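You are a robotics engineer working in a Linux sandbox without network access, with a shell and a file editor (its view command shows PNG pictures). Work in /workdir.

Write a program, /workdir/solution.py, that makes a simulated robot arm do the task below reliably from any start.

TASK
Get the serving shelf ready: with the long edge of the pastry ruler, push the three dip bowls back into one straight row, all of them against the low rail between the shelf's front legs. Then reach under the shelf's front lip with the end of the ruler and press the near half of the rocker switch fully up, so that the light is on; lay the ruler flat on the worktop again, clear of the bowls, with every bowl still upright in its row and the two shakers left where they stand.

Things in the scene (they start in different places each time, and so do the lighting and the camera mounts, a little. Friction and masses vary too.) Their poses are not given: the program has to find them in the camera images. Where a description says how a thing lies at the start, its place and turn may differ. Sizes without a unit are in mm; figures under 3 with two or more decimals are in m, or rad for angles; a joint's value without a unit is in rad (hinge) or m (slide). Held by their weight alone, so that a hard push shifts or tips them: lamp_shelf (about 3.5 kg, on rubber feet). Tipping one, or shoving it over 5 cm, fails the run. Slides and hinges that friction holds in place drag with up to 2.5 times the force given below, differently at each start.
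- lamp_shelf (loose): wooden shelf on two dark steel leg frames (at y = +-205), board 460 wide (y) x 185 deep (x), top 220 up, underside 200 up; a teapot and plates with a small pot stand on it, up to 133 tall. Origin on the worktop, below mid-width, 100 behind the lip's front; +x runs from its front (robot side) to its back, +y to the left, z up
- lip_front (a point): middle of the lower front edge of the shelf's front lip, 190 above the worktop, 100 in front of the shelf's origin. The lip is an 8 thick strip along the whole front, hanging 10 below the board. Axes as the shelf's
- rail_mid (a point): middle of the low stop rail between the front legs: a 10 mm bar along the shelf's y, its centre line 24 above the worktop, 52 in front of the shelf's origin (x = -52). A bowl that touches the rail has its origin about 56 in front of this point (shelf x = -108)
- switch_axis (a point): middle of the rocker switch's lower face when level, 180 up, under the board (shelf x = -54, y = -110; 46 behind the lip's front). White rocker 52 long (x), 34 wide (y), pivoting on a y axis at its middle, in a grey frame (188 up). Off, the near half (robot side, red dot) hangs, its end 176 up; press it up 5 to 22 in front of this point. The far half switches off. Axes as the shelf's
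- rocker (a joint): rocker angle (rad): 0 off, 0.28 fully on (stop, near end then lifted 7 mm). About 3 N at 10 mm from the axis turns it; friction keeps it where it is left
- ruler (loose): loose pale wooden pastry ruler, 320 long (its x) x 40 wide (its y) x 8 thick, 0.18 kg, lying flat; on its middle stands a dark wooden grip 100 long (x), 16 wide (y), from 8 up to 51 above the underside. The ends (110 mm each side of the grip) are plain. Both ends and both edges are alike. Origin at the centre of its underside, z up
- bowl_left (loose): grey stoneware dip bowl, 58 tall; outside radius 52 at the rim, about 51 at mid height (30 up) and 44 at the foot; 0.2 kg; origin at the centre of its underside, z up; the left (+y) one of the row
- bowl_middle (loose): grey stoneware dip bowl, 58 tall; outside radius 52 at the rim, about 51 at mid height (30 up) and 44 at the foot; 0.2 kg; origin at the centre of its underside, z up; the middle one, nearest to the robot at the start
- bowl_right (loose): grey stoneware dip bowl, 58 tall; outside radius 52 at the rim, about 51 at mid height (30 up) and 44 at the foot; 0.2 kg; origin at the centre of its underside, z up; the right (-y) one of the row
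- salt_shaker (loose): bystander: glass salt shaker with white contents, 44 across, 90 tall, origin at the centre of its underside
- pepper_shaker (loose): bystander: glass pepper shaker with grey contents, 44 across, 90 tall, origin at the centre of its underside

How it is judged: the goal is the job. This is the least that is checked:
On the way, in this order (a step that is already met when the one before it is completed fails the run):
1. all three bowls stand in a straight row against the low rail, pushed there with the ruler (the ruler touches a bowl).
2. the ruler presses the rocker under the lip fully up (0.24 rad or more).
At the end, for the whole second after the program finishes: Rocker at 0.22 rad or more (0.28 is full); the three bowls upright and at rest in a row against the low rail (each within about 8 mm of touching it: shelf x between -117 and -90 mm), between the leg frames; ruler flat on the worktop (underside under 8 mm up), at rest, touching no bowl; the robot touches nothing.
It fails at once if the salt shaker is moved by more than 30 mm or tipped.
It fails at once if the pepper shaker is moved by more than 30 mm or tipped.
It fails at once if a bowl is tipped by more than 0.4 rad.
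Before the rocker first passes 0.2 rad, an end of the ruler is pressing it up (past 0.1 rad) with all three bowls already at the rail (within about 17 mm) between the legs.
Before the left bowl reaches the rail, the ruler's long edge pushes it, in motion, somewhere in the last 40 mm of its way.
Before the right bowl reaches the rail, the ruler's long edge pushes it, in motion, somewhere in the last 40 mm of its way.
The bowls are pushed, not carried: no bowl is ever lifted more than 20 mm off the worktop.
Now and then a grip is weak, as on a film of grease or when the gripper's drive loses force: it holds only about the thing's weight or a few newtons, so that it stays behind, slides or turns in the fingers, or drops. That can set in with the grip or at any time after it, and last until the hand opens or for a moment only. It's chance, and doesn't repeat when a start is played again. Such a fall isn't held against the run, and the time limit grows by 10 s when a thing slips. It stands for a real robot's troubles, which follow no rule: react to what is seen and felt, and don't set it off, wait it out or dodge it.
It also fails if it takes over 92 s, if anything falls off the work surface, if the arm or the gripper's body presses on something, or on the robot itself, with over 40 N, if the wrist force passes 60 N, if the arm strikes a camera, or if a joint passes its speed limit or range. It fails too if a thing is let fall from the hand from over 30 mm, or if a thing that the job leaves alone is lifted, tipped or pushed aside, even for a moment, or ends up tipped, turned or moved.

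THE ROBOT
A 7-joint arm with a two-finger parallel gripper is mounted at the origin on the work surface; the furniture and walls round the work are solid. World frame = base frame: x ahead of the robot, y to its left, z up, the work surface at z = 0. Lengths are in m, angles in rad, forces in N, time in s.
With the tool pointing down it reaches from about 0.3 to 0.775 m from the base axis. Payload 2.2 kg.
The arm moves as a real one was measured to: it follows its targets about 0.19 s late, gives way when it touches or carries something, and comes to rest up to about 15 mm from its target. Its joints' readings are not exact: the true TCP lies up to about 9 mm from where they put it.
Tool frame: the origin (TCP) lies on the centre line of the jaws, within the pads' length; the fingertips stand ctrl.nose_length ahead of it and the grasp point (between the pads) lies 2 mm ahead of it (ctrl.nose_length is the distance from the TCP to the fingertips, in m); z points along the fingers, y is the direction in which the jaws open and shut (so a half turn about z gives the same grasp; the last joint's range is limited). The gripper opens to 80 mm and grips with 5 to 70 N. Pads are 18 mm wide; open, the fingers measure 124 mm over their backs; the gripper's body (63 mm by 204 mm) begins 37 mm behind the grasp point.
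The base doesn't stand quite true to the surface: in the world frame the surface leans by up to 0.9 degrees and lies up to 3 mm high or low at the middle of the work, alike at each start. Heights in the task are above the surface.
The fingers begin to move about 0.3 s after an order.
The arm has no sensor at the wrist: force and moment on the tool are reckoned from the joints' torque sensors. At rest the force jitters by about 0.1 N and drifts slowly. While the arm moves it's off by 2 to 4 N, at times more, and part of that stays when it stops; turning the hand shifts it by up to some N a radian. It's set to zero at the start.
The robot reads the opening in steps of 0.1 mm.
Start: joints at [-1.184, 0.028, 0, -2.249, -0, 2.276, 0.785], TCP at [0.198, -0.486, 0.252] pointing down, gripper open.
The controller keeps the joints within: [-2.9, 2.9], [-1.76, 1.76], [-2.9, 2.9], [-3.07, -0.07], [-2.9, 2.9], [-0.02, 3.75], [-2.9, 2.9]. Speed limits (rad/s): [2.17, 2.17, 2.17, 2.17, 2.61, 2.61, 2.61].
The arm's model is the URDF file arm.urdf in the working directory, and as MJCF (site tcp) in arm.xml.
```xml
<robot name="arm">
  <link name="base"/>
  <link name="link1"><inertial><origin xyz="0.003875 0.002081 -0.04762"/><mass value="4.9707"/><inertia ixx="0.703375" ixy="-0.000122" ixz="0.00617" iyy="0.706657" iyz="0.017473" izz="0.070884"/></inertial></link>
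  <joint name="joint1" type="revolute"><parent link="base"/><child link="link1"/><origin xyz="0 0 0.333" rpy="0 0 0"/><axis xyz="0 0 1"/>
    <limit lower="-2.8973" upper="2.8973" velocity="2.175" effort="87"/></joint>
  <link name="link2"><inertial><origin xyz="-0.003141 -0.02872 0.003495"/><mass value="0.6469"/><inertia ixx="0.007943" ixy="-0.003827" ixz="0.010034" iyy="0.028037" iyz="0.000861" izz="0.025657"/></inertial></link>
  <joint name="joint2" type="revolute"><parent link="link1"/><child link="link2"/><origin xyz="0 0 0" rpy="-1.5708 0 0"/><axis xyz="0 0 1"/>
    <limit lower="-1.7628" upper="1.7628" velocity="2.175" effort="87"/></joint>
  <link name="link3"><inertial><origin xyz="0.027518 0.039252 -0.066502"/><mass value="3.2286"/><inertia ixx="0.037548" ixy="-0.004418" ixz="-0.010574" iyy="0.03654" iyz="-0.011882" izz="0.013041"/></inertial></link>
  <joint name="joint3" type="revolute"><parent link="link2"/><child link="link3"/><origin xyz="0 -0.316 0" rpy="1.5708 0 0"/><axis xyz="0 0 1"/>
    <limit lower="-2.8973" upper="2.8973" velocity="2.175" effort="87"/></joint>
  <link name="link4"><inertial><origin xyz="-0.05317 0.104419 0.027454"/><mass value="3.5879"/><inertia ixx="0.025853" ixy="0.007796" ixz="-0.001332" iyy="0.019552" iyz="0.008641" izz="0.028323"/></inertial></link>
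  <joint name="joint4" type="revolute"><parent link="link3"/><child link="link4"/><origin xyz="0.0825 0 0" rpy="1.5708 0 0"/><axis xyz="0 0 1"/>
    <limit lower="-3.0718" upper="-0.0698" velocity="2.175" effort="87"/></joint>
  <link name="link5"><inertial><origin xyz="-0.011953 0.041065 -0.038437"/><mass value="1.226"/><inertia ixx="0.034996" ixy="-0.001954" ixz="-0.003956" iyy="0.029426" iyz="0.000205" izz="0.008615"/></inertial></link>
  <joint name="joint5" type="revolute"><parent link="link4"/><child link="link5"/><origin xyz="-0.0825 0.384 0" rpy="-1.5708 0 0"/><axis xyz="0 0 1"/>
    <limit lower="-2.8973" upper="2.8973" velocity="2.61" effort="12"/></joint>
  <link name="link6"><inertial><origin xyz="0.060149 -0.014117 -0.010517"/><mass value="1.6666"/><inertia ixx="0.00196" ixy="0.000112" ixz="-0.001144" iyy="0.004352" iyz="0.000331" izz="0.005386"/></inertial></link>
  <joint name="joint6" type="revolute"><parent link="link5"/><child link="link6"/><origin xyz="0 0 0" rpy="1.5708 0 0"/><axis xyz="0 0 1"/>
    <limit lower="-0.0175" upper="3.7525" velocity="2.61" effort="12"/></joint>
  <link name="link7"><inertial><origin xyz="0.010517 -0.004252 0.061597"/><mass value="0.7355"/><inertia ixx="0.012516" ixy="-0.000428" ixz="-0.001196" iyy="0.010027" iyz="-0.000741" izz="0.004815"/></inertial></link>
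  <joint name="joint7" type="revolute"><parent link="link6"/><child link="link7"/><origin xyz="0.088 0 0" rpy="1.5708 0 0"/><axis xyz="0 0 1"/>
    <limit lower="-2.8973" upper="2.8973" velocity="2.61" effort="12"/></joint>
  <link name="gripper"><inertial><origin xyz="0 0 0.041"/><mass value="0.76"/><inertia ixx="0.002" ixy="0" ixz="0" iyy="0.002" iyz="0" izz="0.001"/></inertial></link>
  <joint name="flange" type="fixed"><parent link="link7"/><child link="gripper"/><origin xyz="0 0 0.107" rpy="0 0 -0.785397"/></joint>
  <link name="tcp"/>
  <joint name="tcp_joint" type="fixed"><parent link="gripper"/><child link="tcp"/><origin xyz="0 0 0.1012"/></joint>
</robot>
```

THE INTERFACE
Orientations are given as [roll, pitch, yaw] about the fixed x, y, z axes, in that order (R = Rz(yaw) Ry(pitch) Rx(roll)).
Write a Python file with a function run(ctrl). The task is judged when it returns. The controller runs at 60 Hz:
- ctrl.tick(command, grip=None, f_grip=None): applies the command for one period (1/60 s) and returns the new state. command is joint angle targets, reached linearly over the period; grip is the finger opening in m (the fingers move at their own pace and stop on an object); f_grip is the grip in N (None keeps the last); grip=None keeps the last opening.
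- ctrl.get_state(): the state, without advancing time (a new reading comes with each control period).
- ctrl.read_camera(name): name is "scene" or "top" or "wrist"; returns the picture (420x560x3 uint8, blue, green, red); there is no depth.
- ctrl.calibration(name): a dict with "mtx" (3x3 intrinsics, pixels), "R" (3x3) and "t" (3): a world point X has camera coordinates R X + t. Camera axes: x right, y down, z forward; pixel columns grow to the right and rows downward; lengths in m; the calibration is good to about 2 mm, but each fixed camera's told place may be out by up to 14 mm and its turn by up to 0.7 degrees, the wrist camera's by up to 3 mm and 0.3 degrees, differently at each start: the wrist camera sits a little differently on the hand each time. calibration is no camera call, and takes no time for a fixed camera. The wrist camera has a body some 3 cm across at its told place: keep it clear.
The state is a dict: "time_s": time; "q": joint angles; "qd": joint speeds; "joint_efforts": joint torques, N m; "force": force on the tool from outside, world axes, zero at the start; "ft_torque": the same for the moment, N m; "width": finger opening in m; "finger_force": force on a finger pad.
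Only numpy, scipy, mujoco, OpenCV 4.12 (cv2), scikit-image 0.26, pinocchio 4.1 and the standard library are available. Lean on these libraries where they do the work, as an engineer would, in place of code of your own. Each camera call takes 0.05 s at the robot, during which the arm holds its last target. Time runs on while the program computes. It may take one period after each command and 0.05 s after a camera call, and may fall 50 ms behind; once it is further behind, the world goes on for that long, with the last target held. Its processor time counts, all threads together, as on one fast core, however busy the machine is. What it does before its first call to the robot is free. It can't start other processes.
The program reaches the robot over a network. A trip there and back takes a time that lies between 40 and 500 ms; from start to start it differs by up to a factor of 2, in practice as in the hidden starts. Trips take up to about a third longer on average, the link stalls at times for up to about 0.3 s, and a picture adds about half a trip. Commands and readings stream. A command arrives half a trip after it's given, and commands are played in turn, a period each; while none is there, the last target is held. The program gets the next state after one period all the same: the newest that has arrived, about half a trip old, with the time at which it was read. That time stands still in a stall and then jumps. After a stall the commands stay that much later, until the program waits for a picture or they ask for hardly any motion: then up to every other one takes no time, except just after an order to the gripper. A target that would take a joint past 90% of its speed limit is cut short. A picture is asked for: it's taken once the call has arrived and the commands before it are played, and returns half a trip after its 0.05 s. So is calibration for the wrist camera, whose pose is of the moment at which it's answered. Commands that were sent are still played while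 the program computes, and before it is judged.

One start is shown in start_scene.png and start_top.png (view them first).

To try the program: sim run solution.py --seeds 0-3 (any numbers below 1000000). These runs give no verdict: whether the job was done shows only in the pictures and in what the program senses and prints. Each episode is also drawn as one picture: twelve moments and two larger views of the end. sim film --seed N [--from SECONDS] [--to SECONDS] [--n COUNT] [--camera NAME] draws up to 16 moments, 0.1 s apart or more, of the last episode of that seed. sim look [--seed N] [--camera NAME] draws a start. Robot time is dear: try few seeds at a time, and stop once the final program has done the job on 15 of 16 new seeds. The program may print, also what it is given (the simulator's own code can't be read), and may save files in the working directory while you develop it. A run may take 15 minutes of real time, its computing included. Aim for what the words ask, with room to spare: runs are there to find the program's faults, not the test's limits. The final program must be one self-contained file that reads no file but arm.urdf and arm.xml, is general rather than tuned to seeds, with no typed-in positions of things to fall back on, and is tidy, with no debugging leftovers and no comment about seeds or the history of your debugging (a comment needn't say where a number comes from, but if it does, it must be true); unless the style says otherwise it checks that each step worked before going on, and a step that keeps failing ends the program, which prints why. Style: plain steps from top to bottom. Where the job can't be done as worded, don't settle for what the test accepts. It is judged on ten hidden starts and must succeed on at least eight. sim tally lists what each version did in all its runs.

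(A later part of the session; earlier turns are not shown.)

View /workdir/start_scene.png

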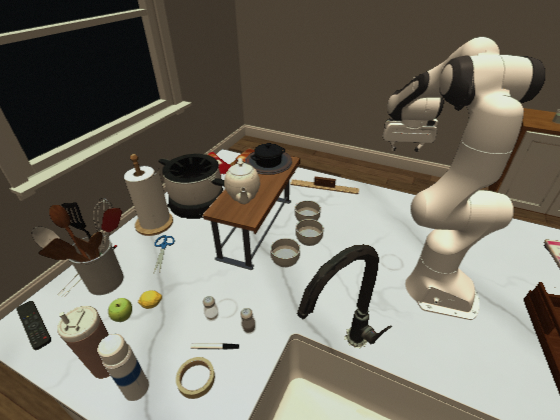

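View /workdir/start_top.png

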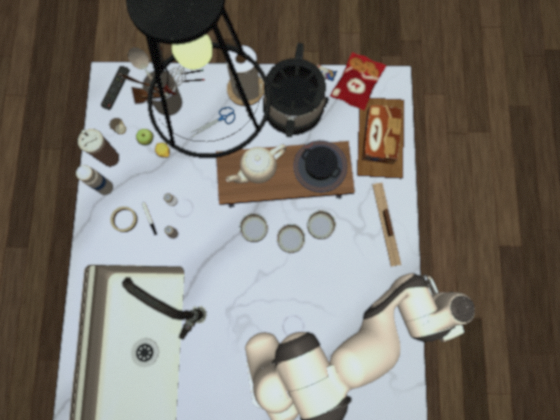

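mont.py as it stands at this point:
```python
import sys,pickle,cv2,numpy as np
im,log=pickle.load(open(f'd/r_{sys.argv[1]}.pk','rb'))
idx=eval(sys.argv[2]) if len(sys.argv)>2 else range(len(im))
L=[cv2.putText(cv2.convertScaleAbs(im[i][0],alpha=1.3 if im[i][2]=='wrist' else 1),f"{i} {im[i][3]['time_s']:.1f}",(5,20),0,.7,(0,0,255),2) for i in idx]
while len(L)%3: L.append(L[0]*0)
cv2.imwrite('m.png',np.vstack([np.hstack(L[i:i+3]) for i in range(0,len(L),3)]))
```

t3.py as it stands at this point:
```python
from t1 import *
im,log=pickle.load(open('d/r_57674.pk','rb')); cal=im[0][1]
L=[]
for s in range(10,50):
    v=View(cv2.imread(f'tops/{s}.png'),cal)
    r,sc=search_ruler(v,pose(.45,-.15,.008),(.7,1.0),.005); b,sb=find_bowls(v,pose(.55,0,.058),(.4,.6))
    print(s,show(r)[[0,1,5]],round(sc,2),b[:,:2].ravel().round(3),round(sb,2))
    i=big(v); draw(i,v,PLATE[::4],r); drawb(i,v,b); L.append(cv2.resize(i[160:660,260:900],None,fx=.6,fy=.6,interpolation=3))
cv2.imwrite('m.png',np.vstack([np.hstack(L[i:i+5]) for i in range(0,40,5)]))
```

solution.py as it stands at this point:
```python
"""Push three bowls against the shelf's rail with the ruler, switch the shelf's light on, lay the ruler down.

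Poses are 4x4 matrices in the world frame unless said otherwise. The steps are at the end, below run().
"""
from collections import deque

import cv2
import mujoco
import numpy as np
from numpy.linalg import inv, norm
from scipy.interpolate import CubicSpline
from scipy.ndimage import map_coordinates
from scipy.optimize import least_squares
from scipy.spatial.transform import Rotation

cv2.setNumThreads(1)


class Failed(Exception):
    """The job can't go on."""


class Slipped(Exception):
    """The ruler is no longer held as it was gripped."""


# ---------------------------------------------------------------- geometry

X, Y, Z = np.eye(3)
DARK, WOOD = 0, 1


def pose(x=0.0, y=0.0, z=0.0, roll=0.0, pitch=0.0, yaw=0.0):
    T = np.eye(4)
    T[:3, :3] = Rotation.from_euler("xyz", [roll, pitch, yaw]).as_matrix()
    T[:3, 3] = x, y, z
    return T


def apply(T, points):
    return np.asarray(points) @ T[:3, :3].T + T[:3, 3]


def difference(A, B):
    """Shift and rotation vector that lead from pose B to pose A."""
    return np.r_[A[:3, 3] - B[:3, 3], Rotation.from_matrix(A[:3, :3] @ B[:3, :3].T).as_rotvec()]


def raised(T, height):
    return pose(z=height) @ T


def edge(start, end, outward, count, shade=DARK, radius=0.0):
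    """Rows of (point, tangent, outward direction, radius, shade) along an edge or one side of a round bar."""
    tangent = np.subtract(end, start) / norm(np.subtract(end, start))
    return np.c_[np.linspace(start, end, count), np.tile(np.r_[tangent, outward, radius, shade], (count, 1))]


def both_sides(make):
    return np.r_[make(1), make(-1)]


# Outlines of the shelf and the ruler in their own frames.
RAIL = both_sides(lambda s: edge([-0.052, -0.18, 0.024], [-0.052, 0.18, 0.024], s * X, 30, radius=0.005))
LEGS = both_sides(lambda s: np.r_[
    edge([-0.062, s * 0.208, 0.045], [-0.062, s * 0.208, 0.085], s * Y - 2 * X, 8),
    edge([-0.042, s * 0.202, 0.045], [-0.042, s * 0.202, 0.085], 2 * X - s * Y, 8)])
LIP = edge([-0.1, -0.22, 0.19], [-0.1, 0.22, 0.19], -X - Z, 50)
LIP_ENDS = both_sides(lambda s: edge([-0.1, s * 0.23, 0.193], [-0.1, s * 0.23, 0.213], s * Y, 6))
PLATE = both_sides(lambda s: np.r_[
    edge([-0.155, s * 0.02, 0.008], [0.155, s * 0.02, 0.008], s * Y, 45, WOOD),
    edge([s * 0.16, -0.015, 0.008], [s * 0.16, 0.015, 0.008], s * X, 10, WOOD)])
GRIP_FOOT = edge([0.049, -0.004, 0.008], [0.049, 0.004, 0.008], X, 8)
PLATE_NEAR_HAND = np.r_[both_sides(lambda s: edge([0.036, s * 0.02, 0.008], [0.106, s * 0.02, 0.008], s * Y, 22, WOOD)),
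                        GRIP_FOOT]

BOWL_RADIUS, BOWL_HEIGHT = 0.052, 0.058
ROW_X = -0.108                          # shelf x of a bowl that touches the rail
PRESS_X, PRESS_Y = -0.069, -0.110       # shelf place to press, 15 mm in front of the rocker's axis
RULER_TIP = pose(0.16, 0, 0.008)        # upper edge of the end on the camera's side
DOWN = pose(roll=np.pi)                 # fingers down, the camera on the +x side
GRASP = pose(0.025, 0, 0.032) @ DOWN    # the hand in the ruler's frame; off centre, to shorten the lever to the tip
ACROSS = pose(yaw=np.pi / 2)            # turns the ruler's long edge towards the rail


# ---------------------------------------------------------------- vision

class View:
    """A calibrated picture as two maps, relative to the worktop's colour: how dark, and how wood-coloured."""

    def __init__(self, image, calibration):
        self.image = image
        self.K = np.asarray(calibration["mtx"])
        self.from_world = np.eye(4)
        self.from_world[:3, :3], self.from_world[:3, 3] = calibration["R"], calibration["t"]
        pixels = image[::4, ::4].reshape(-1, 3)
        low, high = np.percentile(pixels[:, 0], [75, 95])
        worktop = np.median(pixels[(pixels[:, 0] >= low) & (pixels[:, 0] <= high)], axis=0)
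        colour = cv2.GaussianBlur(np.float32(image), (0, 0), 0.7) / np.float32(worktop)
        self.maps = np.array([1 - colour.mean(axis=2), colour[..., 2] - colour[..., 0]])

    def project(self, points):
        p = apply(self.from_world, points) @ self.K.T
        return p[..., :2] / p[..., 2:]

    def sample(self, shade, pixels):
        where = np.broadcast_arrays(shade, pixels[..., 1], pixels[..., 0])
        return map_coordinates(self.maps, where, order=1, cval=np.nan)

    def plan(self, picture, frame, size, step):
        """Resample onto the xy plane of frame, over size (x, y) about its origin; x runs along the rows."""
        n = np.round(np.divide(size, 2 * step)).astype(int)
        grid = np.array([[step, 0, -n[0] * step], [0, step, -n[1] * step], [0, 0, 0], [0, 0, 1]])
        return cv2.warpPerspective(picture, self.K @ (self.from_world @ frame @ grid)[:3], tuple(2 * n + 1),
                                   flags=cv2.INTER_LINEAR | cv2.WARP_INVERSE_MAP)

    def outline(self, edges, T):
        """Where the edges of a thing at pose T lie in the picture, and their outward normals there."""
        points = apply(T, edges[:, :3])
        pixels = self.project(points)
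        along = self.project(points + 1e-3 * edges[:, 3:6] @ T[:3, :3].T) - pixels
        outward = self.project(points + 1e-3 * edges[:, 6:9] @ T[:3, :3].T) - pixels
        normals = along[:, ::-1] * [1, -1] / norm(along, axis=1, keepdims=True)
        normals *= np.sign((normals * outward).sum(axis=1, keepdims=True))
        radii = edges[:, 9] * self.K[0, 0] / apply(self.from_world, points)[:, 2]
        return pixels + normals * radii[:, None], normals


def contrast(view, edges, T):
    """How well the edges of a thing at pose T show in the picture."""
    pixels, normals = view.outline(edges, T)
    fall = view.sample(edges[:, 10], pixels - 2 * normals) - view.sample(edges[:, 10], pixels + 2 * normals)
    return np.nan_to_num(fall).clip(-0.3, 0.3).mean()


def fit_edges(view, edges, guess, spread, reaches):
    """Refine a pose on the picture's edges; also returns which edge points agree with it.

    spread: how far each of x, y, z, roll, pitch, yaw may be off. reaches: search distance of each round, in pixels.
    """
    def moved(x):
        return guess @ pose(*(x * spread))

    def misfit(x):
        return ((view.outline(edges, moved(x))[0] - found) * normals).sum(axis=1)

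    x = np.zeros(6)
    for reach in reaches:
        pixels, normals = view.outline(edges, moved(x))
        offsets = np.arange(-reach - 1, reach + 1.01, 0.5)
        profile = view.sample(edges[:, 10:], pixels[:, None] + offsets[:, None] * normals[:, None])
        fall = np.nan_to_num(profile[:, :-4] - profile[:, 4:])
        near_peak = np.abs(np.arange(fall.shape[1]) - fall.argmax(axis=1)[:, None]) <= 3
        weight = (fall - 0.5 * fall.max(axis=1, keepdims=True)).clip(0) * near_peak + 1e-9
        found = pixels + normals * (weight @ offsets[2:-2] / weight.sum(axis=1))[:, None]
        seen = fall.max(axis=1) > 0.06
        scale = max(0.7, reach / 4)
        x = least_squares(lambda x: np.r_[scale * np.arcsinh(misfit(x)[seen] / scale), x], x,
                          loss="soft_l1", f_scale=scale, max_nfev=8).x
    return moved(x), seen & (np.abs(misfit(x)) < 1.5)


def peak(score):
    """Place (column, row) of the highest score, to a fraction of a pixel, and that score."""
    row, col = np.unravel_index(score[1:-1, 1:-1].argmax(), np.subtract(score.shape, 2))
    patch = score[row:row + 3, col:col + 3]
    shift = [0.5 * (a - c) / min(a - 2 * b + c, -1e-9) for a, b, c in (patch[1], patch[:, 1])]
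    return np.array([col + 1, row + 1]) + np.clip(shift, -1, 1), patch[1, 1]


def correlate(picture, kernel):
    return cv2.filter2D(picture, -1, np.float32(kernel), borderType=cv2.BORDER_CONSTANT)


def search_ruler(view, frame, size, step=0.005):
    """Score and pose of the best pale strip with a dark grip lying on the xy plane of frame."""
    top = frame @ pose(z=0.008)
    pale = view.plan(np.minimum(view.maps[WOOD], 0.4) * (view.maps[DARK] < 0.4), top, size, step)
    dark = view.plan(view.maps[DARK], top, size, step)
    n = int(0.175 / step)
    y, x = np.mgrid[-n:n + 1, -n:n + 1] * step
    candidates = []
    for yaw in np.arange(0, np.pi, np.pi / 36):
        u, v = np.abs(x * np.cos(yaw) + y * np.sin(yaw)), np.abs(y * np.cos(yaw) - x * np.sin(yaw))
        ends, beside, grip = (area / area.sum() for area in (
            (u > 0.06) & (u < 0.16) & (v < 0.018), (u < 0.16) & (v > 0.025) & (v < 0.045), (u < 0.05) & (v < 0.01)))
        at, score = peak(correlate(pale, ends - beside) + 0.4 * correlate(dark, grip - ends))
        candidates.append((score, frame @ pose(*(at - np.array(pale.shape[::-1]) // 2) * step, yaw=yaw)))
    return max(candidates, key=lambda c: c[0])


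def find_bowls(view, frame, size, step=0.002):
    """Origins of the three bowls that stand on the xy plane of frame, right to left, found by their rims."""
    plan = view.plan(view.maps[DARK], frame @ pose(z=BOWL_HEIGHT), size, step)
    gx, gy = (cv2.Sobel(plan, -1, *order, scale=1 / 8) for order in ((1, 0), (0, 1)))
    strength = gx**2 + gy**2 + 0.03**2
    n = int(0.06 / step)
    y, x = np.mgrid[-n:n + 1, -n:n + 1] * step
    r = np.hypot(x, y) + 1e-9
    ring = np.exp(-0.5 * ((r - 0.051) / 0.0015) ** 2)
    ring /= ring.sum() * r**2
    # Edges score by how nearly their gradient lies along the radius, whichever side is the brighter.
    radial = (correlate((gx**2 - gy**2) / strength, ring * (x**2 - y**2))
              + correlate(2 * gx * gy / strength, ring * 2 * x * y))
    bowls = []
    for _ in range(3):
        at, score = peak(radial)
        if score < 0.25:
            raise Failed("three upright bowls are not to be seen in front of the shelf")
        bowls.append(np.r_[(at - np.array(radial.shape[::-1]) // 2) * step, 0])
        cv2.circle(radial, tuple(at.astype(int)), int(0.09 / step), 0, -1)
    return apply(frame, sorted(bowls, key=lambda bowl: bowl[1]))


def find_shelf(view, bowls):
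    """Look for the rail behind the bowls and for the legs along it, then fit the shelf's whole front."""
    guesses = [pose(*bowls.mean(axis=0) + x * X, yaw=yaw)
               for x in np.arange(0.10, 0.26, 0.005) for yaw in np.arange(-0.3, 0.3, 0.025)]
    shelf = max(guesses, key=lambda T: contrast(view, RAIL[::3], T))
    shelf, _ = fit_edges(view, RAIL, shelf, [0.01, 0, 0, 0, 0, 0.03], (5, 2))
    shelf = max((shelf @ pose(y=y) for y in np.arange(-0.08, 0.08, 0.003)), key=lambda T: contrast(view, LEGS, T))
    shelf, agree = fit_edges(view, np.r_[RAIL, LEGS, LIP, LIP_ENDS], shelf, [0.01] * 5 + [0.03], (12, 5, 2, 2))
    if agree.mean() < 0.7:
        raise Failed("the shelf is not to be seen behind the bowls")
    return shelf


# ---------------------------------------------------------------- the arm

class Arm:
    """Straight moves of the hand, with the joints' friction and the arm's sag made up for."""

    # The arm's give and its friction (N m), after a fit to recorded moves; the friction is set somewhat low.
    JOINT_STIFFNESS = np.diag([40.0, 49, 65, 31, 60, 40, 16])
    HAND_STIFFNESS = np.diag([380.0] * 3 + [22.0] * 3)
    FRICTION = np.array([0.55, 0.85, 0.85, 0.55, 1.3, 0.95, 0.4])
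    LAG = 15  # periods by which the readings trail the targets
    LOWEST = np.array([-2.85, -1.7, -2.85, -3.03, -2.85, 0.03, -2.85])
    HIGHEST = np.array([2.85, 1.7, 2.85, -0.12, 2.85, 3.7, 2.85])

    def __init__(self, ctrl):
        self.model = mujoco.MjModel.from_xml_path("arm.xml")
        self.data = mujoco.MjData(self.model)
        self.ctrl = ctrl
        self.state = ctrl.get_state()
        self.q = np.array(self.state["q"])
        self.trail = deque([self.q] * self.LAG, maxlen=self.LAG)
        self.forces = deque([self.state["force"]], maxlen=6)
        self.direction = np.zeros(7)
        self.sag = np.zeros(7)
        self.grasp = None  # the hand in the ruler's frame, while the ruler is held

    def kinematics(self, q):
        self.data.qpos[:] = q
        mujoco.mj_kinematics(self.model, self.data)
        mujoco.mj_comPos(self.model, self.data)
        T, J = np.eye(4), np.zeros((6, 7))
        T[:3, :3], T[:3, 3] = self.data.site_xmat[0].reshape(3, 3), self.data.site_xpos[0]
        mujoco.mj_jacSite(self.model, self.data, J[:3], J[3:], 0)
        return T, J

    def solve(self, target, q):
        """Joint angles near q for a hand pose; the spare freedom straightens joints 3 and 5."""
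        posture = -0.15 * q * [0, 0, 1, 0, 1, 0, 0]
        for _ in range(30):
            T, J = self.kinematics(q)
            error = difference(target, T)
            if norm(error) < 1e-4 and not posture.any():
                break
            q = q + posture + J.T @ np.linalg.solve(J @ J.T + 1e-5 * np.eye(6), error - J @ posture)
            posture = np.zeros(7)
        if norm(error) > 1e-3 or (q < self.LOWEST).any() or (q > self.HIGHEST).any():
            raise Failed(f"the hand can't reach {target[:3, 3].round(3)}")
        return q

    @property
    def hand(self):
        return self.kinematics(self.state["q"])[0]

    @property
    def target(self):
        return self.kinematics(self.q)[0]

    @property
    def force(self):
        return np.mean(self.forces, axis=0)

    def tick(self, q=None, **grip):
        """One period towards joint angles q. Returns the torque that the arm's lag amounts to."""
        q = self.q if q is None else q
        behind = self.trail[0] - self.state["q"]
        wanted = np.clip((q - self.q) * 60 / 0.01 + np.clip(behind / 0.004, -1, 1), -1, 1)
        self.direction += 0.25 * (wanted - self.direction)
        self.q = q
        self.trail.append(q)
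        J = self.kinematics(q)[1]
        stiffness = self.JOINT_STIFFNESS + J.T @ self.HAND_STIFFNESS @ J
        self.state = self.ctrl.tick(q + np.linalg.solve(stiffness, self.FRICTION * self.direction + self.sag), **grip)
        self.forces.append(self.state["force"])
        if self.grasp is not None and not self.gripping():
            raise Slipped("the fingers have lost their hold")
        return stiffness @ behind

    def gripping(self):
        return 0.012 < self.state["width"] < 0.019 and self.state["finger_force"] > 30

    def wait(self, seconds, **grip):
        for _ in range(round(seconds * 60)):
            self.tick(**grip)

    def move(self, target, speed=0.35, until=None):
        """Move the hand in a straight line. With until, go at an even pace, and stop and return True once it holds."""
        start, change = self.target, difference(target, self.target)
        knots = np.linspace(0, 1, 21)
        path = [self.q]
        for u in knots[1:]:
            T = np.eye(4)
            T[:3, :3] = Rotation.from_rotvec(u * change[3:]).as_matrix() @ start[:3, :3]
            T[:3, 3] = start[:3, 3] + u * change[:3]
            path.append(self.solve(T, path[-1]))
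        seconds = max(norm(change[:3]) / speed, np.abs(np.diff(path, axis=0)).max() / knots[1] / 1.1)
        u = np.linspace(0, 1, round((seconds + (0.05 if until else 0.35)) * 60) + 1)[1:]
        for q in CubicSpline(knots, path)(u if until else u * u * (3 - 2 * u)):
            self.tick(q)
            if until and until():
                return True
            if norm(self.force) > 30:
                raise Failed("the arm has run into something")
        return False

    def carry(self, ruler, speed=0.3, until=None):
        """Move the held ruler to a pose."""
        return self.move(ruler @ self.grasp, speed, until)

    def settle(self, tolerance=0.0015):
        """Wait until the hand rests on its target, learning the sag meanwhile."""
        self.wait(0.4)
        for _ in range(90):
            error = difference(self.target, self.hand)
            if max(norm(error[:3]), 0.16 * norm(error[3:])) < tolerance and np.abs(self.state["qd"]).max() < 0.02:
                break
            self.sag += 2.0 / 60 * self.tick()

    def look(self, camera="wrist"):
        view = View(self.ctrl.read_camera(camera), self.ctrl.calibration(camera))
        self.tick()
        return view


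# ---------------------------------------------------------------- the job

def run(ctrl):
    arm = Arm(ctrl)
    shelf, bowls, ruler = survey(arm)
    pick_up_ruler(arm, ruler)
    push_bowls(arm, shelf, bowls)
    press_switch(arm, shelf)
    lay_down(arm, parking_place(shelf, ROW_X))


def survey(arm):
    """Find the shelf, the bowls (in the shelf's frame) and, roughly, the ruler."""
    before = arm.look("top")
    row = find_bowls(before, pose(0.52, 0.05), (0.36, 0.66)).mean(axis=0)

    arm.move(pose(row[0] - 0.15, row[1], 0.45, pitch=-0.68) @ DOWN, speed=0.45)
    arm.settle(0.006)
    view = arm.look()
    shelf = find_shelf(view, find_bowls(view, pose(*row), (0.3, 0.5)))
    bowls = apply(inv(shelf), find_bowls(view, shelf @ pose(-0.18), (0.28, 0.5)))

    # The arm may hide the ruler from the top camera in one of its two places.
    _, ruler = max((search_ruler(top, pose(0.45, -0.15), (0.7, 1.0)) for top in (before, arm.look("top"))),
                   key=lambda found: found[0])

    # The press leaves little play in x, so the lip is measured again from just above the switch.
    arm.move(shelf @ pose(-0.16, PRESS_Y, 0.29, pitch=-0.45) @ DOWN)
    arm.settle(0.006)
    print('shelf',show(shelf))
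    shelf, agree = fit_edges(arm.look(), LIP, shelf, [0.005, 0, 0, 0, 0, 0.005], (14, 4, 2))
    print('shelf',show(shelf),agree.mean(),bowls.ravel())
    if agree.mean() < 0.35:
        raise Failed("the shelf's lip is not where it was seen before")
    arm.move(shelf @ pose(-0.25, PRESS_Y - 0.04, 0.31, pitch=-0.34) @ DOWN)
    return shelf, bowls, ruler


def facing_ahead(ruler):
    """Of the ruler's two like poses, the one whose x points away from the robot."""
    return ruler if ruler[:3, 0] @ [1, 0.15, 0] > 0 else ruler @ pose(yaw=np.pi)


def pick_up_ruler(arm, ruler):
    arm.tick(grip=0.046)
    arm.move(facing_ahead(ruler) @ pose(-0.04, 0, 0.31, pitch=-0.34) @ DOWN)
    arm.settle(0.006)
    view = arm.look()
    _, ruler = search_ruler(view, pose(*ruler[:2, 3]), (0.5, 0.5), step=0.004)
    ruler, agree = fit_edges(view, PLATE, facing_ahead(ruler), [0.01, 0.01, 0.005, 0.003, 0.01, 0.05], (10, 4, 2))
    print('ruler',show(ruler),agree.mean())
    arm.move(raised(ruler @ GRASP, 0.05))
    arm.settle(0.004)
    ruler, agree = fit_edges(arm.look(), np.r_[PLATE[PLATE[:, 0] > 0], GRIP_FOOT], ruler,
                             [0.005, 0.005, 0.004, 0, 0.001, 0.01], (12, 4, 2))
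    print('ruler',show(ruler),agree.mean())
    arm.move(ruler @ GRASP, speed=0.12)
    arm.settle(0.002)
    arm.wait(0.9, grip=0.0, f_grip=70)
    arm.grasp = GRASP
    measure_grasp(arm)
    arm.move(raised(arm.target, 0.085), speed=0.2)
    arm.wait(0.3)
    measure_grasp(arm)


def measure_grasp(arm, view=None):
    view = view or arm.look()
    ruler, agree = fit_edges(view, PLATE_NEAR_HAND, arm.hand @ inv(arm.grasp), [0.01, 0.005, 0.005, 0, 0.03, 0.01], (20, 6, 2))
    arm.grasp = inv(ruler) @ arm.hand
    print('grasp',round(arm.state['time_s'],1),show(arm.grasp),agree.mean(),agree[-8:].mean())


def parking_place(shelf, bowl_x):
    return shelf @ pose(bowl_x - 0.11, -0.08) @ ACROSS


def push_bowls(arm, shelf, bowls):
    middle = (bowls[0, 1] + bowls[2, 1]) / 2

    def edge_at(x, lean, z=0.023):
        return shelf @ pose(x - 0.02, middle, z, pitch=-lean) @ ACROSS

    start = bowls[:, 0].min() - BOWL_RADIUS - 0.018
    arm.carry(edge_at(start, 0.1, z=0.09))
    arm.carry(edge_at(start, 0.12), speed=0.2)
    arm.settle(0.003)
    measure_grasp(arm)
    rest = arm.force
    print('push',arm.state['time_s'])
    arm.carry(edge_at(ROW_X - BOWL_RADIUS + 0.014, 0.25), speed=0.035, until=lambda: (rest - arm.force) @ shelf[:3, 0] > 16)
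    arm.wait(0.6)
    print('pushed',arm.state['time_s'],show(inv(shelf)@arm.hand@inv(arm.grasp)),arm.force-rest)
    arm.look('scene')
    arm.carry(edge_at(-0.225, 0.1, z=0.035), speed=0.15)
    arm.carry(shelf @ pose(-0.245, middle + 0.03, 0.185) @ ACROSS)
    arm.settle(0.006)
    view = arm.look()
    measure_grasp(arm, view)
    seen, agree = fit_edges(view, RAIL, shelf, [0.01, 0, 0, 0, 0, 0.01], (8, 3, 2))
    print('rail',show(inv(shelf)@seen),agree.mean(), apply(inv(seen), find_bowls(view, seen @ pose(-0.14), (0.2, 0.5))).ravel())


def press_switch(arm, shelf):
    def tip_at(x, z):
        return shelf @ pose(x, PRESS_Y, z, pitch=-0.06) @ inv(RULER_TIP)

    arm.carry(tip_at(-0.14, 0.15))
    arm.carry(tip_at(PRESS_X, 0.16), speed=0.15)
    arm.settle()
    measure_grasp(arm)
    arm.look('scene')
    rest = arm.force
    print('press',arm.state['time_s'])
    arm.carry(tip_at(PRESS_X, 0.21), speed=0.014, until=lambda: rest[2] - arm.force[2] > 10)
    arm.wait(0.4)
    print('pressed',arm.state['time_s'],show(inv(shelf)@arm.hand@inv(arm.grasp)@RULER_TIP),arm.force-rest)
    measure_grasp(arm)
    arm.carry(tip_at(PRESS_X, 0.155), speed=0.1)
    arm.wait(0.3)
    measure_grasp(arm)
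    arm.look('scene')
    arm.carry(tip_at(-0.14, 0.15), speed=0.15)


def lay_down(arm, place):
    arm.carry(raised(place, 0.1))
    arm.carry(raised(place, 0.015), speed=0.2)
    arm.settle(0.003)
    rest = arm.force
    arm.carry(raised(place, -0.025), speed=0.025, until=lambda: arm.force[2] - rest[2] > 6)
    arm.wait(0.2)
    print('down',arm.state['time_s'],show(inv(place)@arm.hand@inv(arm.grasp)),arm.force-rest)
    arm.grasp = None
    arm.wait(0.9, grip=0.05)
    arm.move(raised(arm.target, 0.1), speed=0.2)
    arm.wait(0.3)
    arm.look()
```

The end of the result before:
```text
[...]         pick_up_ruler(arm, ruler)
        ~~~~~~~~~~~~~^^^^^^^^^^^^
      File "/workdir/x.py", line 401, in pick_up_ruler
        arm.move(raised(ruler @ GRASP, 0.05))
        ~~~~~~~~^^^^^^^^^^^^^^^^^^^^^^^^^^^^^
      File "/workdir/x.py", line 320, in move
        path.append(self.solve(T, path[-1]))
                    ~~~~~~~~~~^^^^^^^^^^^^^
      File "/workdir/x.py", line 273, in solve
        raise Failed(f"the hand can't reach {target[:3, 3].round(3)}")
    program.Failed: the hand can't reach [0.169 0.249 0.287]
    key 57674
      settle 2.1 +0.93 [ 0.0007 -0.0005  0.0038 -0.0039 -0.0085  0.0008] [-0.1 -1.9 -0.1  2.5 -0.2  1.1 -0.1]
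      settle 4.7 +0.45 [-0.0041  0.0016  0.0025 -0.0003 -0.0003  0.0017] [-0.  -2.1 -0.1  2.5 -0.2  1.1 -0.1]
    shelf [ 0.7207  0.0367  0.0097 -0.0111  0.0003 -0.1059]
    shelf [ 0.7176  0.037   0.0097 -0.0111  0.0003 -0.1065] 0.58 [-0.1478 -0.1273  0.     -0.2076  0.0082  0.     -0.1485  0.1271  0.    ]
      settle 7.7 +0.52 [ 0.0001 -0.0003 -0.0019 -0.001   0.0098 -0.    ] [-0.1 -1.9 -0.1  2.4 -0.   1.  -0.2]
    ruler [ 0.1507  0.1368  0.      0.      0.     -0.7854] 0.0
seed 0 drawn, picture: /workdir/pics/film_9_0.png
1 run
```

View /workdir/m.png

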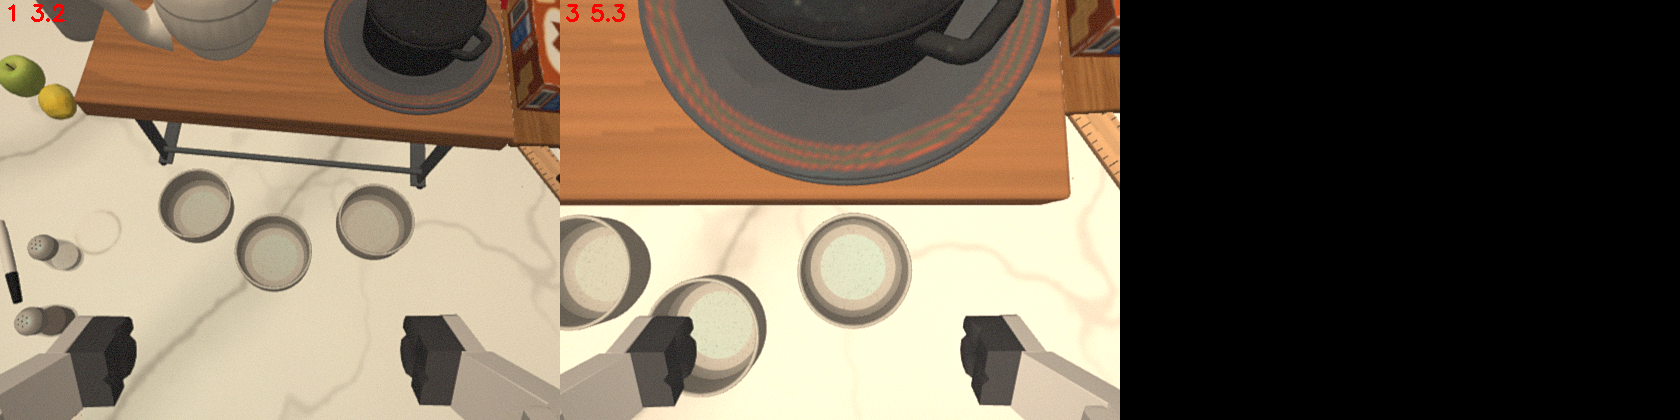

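```bash
cd /workdir; cat > t6.py <<'E'
from solution import *
import pickle
im,log=pickle.load(open('d/r_57674.pk','rb')); cal=im[0][1]
L=[]
for i in [im[0][0],im[2][0],cv2.imread('tops/15.png'),cv2.imread('tops/20.png'),cv2.imread('tops/35.png'),cv2.imread('tops/17.png')]:
    v=View(i,cal); L.append(np.hstack([i,cv2.applyColorMap(np.uint8(np.clip(v.maps[1]*500,0,255)),cv2.COLORMAP_JET),cv2.applyColorMap(np.uint8(np.clip(v.maps[0]*255,0,255)),cv2.COLORMAP_JET)])[100:400])
cv2.imwrite('m.png',np.vstack(L))
E
python3 t6.py
```

View /workdir/m.png

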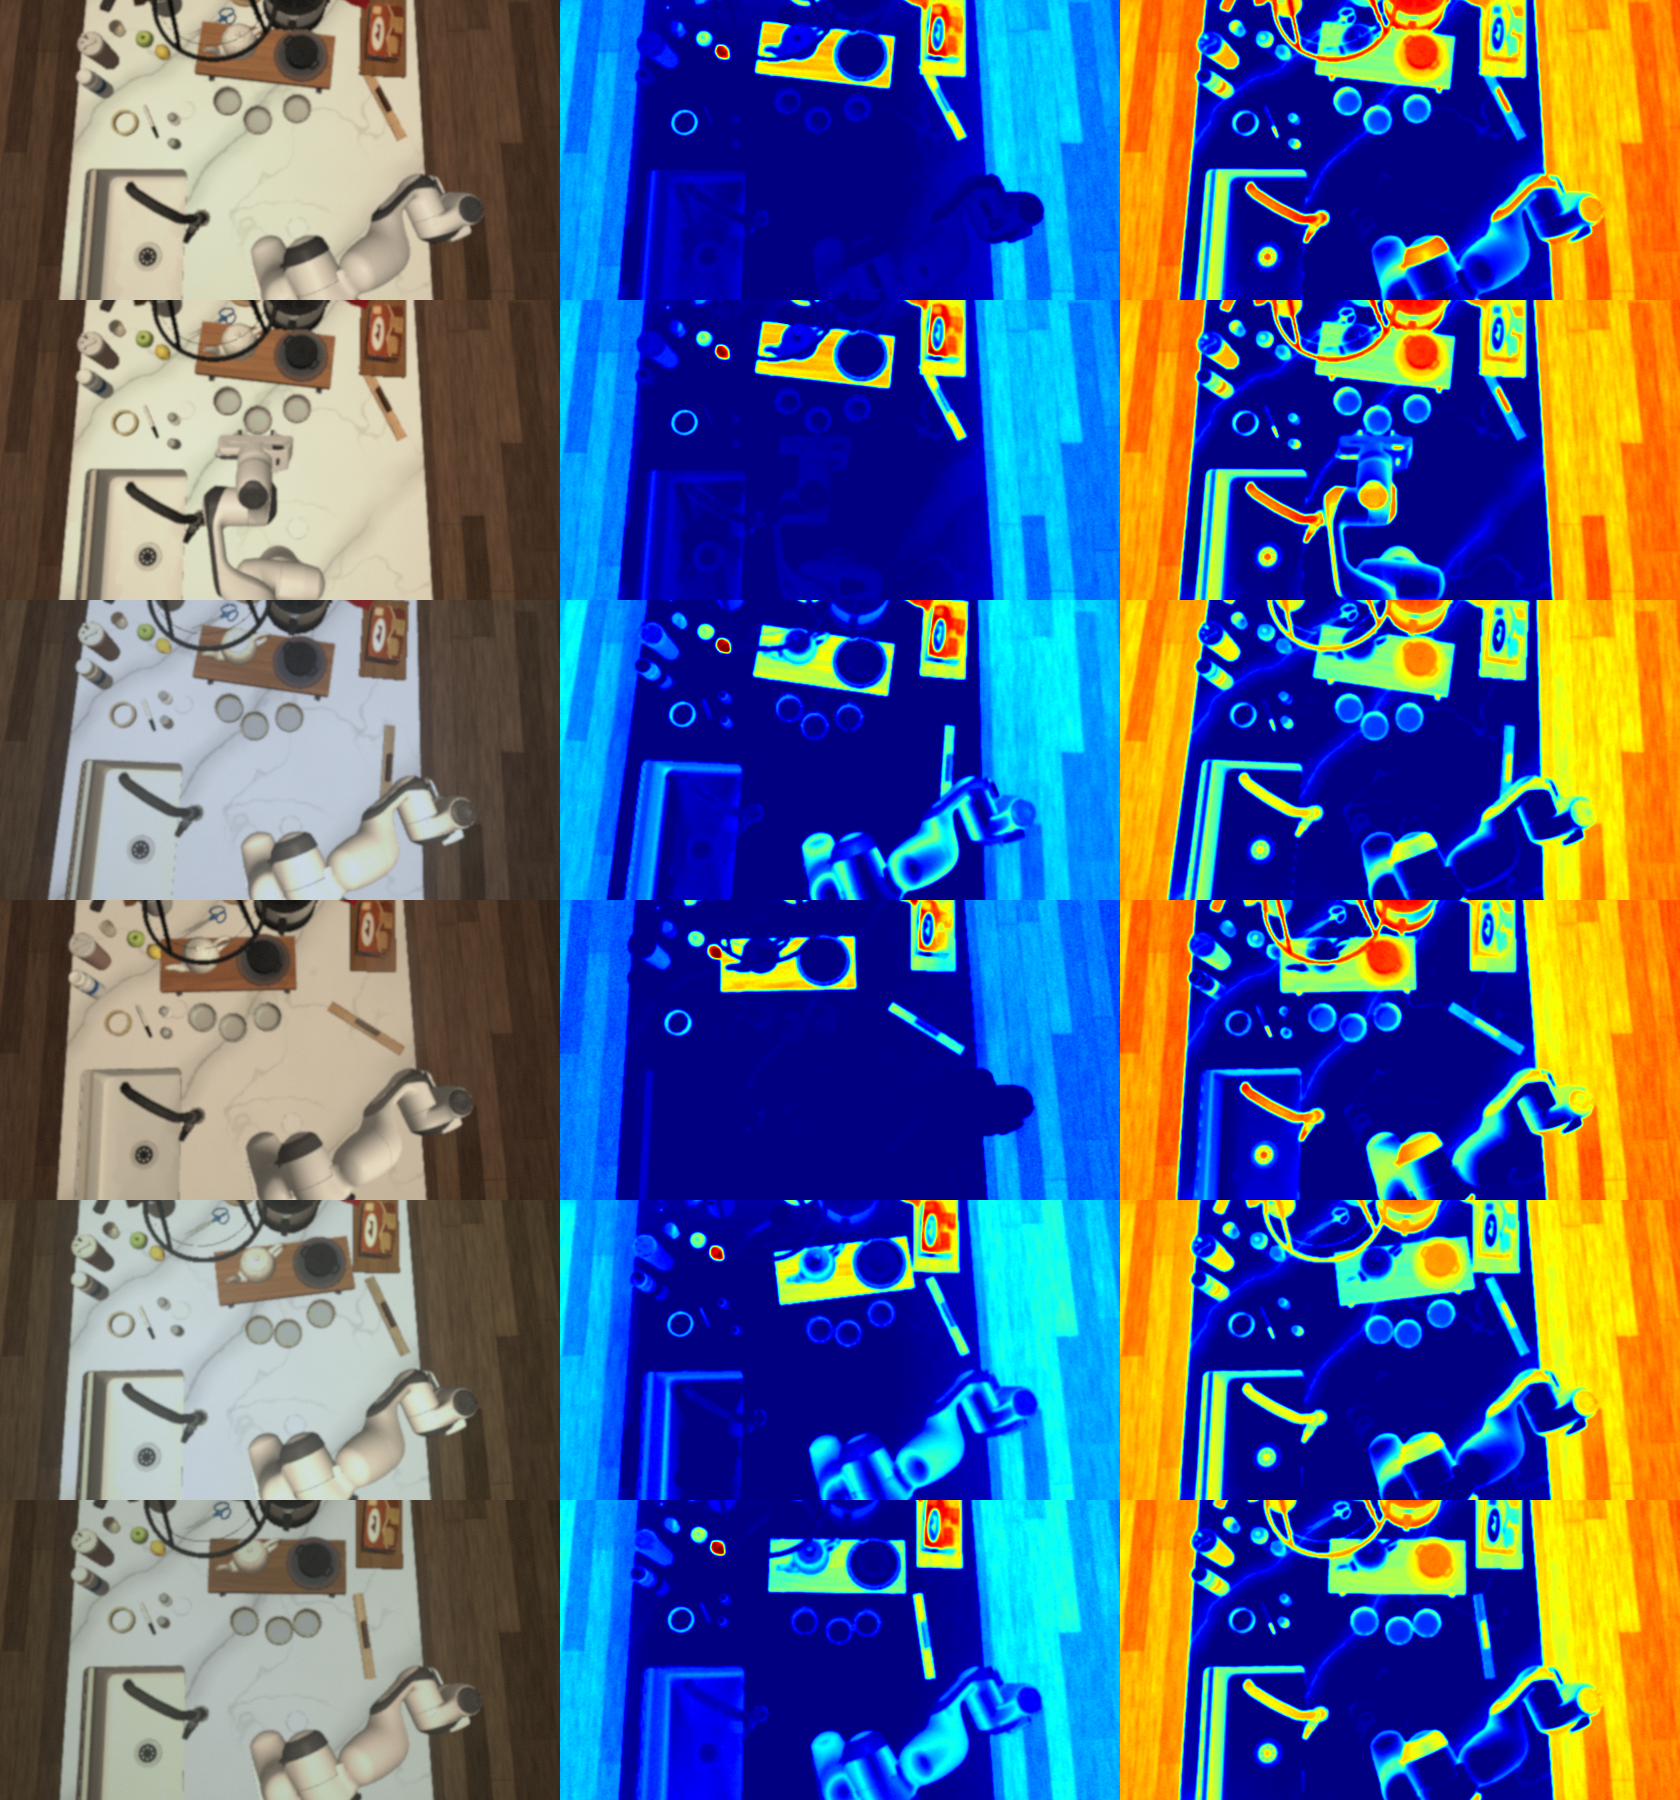

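```bash
cd /workdir; python3 - <<'E'
s=open('solution.py').read()
a=s.index('    top = frame @ pose(z=0.008)'); b=s.index('    return max(candidates')
s=s[:a]+'''    dark, wood = (view.plan(shade, frame @ pose(z=0.008), size, step) for shade in view.maps)
    pale = wood.clip(0, 0.4) * (dark > 0.08) * (dark < 0.47)
    n = int(0.175 / step)
    y, x = np.mgrid[-n:n + 1, -n:n + 1] * step
    candidates = []
    for yaw in np.arange(0, np.pi, np.pi / 36):
        u, v = np.abs(x * np.cos(yaw) + y * np.sin(yaw)), np.abs(y * np.cos(yaw) - x * np.sin(yaw))
        ends, beside, grip = (area / area.sum() for area in (
            (u > 0.06) & (u < 0.16) & (v < 0.018), (u < 0.16) & (v > 0.025) & (v < 0.045), (u < 0.05) & (v < 0.01)))
        strip = correlate(pale, ends - 1.5 * beside).clip(0)
        at, score = peak(np.sqrt(strip * correlate(dark, grip - 0.5 * ends - 0.5 * beside).clip(0)))
        candidates.append((score, frame @ pose(*(at - np.array(pale.shape[::-1]) // 2) * step, yaw=yaw)))
'''+s[b:]
open('solution.py','w').write(s)
E
cat > t6.py <<'E'
from solution import *
import pickle
np.set_printoptions(precision=3,suppress=True)
im,log=pickle.load(open('d/r_57674.pk','rb')); cal=im[0][1]
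for n,i in enumerate([im[0][0],im[2][0]]+[cv2.imread(f'tops/{s}.png') for s in range(10,50)]):
    v=View(i,cal); s,r=search_ruler(v,pose(.45,-.15),(.7,1.0))
    c=v.project(r[:3,3]); 
    for m in v.maps: cv2.circle(m,tuple(c.astype(int)),22,0,-1)
    s2,r2=search_ruler(v,pose(.45,-.15),(.7,1.0)); print(n+8,round(float(s),2),r[:2,3],round(float(s2),2),r2[:2,3])
E
python3 t6.py;cat solution.py hook.py > x.py; sim run x.py --seeds 0; python3 mont.py 57674 "list(range(6,len(im)))"
```

View /workdir/m.png

```text
8 0.3 [ 0.599 -0.396] 0.15 [ 0.431 -0.585]
9 0.3 [ 0.6   -0.396] 0.15 [ 0.431 -0.585]
10 0.33 [ 0.468 -0.286] 0.16 [ 0.777 -0.124]
11 0.32 [ 0.562 -0.422] 0.18 [ 0.721 -0.415]
12 0.36 [ 0.577 -0.256] 0.15 [ 0.23 -0.37]
13 0.34 [ 0.405 -0.275] 0.15 [ 0.258 -0.438]
14 0.35 [ 0.531 -0.287] 0.13 [ 0.789 -0.57 ]
15 0.21 [ 0.353 -0.4  ] 0.16 [ 0.788 -0.586]
16 0.34 [ 0.569 -0.336] 0.21 [0.77  0.013]
17 0.34 [ 0.47  -0.321] 0.15 [ 0.228 -0.353]
18 0.34 [ 0.536 -0.296] 0.16 [ 0.524 -0.565]
19 0.35 [ 0.394 -0.291] 0.23 [ 0.78  -0.089]
20 0.26 [ 0.496 -0.331] 0.14 [ 0.395 -0.556]
21 0.37 [ 0.483 -0.403] 0.24 [ 0.718 -0.41 ]
22 0.35 [ 0.345 -0.261] 0.17 [ 0.784 -0.572]
23 0.34 [ 0.416 -0.21 ] 0.13 [ 0.693 -0.193]
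24 0.37 [ 0.547 -0.329] 0.21 [ 0.534 -0.582]
25 0.33 [ 0.413 -0.22 ] 0.17 [ 0.243 -0.372]
26 0.35 [ 0.409 -0.316] 0.16 [ 0.731 -0.37 ]
27 0.38 [ 0.47  -0.329] 0.18 [ 0.232 -0.324]
28 0.36 [ 0.524 -0.251] 0.16 [0.736 0.041]
29 0.38 [ 0.515 -0.417] 0.23 [ 0.718 -0.429]
30 0.35 [ 0.448 -0.415] 0.19 [ 0.216 -0.348]
31 0.36 [ 0.439 -0.325] 0.19 [ 0.116 -0.132]
32 0.35 [ 0.543 -0.269] 0.14 [ 0.256 -0.409]
33 0.37 [ 0.381 -0.314] 0.18 [ 0.677 -0.45 ]
34 0.33 [ 0.53  -0.265] 0.19 [0.721 0.008]
35 0.29 [ 0.546 -0.411] 0.17 [ 0.776 -0.131]
36 0.24 [ 0.362 -0.417] 0.2 [0.789 0.265]
37 0.36 [ 0.441 -0.28 ] 0.16 [0.791 0.127]
38 0.35 [ 0.37  -0.279] 0.18 [ 0.691 -0.445]
39 0.35 [ 0.541 -0.325] 0.18 [ 0.572 -0.578]
40 0.35 [ 0.457 -0.426] 0.19 [ 0.686 -0.434]
41 0.33 [ 0.39  -0.318] 0.17 [ 0.384 -0.564]
42 0.32 [ 0.386 -0.314] 0.17 [ 0.789 -0.574]
43 0.37 [ 0.442 -0.343] 0.15 [ 0.11  -0.099]
44 0.37 [ 0.456 -0.26 ] 0.16 [ 0.215 -0.391]
45 0.35 [ 0.45  -0.337] 0.21 [ 0.53  -0.566]
46 0.27 [ 0.403 -0.395] 0.18 [ 0.114 -0.102]
47 0.4 [ 0.541 -0.369] 0.22 [ 0.762 -0.231]
48 0.34 [ 0.387 -0.226] 0.19 [ 0.231 -0.403]
49 0.34 [ 0.368 -0.36 ] 0.18 [ 0.146 -0.326]
seed 0: stopped at 18.42 s: the program stopped with an error, or used up its computing time (18.42 s, 0.32 s of it while the program computed)
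  peaks (forces smoothed over 0.04 s; joint_speed as a share of its limit): {'wrist_N': 20.42, 'joint_speed': 0.54}
  printed:
    Traceback (most recent call last):
      File "/workdir/x.py", line 513, in run
        try: _run(s)
             ~~~~^^^
      File "/workdir/x.py", line 356, in run
        push_bowls(arm, shelf, bowls)
        ~~~~~~~~~~^^^^^^^^^^^^^^^^^^^
      File "/workdir/x.py", line 435, in push_bowls
        arm.carry(edge_at(start, 0.12), speed=0.2)
        ~~~~~~~~~^^^^^^^^^^^^^^^^^^^^^^^^^^^^^^^^^
      File "/workdir/x.py", line 333, in carry
        return self.move(ruler @ self.grasp, speed, until)
               ~~~~~~~~~^^^^^^^^^^^^^^^^^^^^^^^^^^^^^^^^^^
      File "/workdir/x.py", line 328, in move
        raise Failed("the arm has run into something")
    program.Failed: the arm has run into something
    key 57674
      settle 2.1 +0.93 [ 0.0007 -0.0005  0.0038 -0.0039 -0.0085  0.0008] [-0.1 -1.9 -0.1  2.5 -0.2  1.1 -0.1]
      settle 4.7 +0.45 [-0.004   0.0016  0.0026 -0.0005 -0.0006  0.0017] [-0.  -2.1 -0.1  2.5 -0.2  1.1 -0.1]
    shelf [ 0.7207  0.0367  0.0097 -0.0111  0.0003 -0.1059]
    shelf [ 0.7177  0.037   0.0097 -0.0111  0.0003 -0.1069] 0.58 [-0.1478 -0.1273  0.     -0.2076  0.0082  0.     -0.1485  0.1271  0.    ]
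      settle 7.8 +0.42 [-0.0002  0.0038  0.0008  0.0172  0.0009  0.0059] [-0.  -2.1  0.   2.5 -0.2  1.  -0.1]
    ruler [ 0.5873 -0.4064  0.0031 -0.      0.0011  0.4494] 0.8
      settle 9.5 +1.22 [-0.0018  0.0008  0.0001  0.0014  0.0027 -0.0007] [-0.9 -2.  -0.4  1.  -0.5 -0.5 -0. ]
    ruler [ 0.5927 -0.4034  0.0074 -0.      0.0011  0.4505] 0.5967741935483871
      settle 11.7 +1.16 [ 0.0012 -0.0006 -0.0013 -0.0006 -0.0042 -0.0025] [-0.5 -1.5  0.8  2.  -0.2  0.3  0.1]
    grasp 14.0 [ 0.0243  0.003   0.0311  3.1416 -0.0144  0.0023] 0.9423076923076923 1.0
    grasp 15.3 [ 0.0239  0.0032  0.0305  3.1416 -0.0197  0.0008] 0.9423076923076923 1.0
seed 0 drawn, picture: /workdir/pics/film_10_0.png
1 run
```

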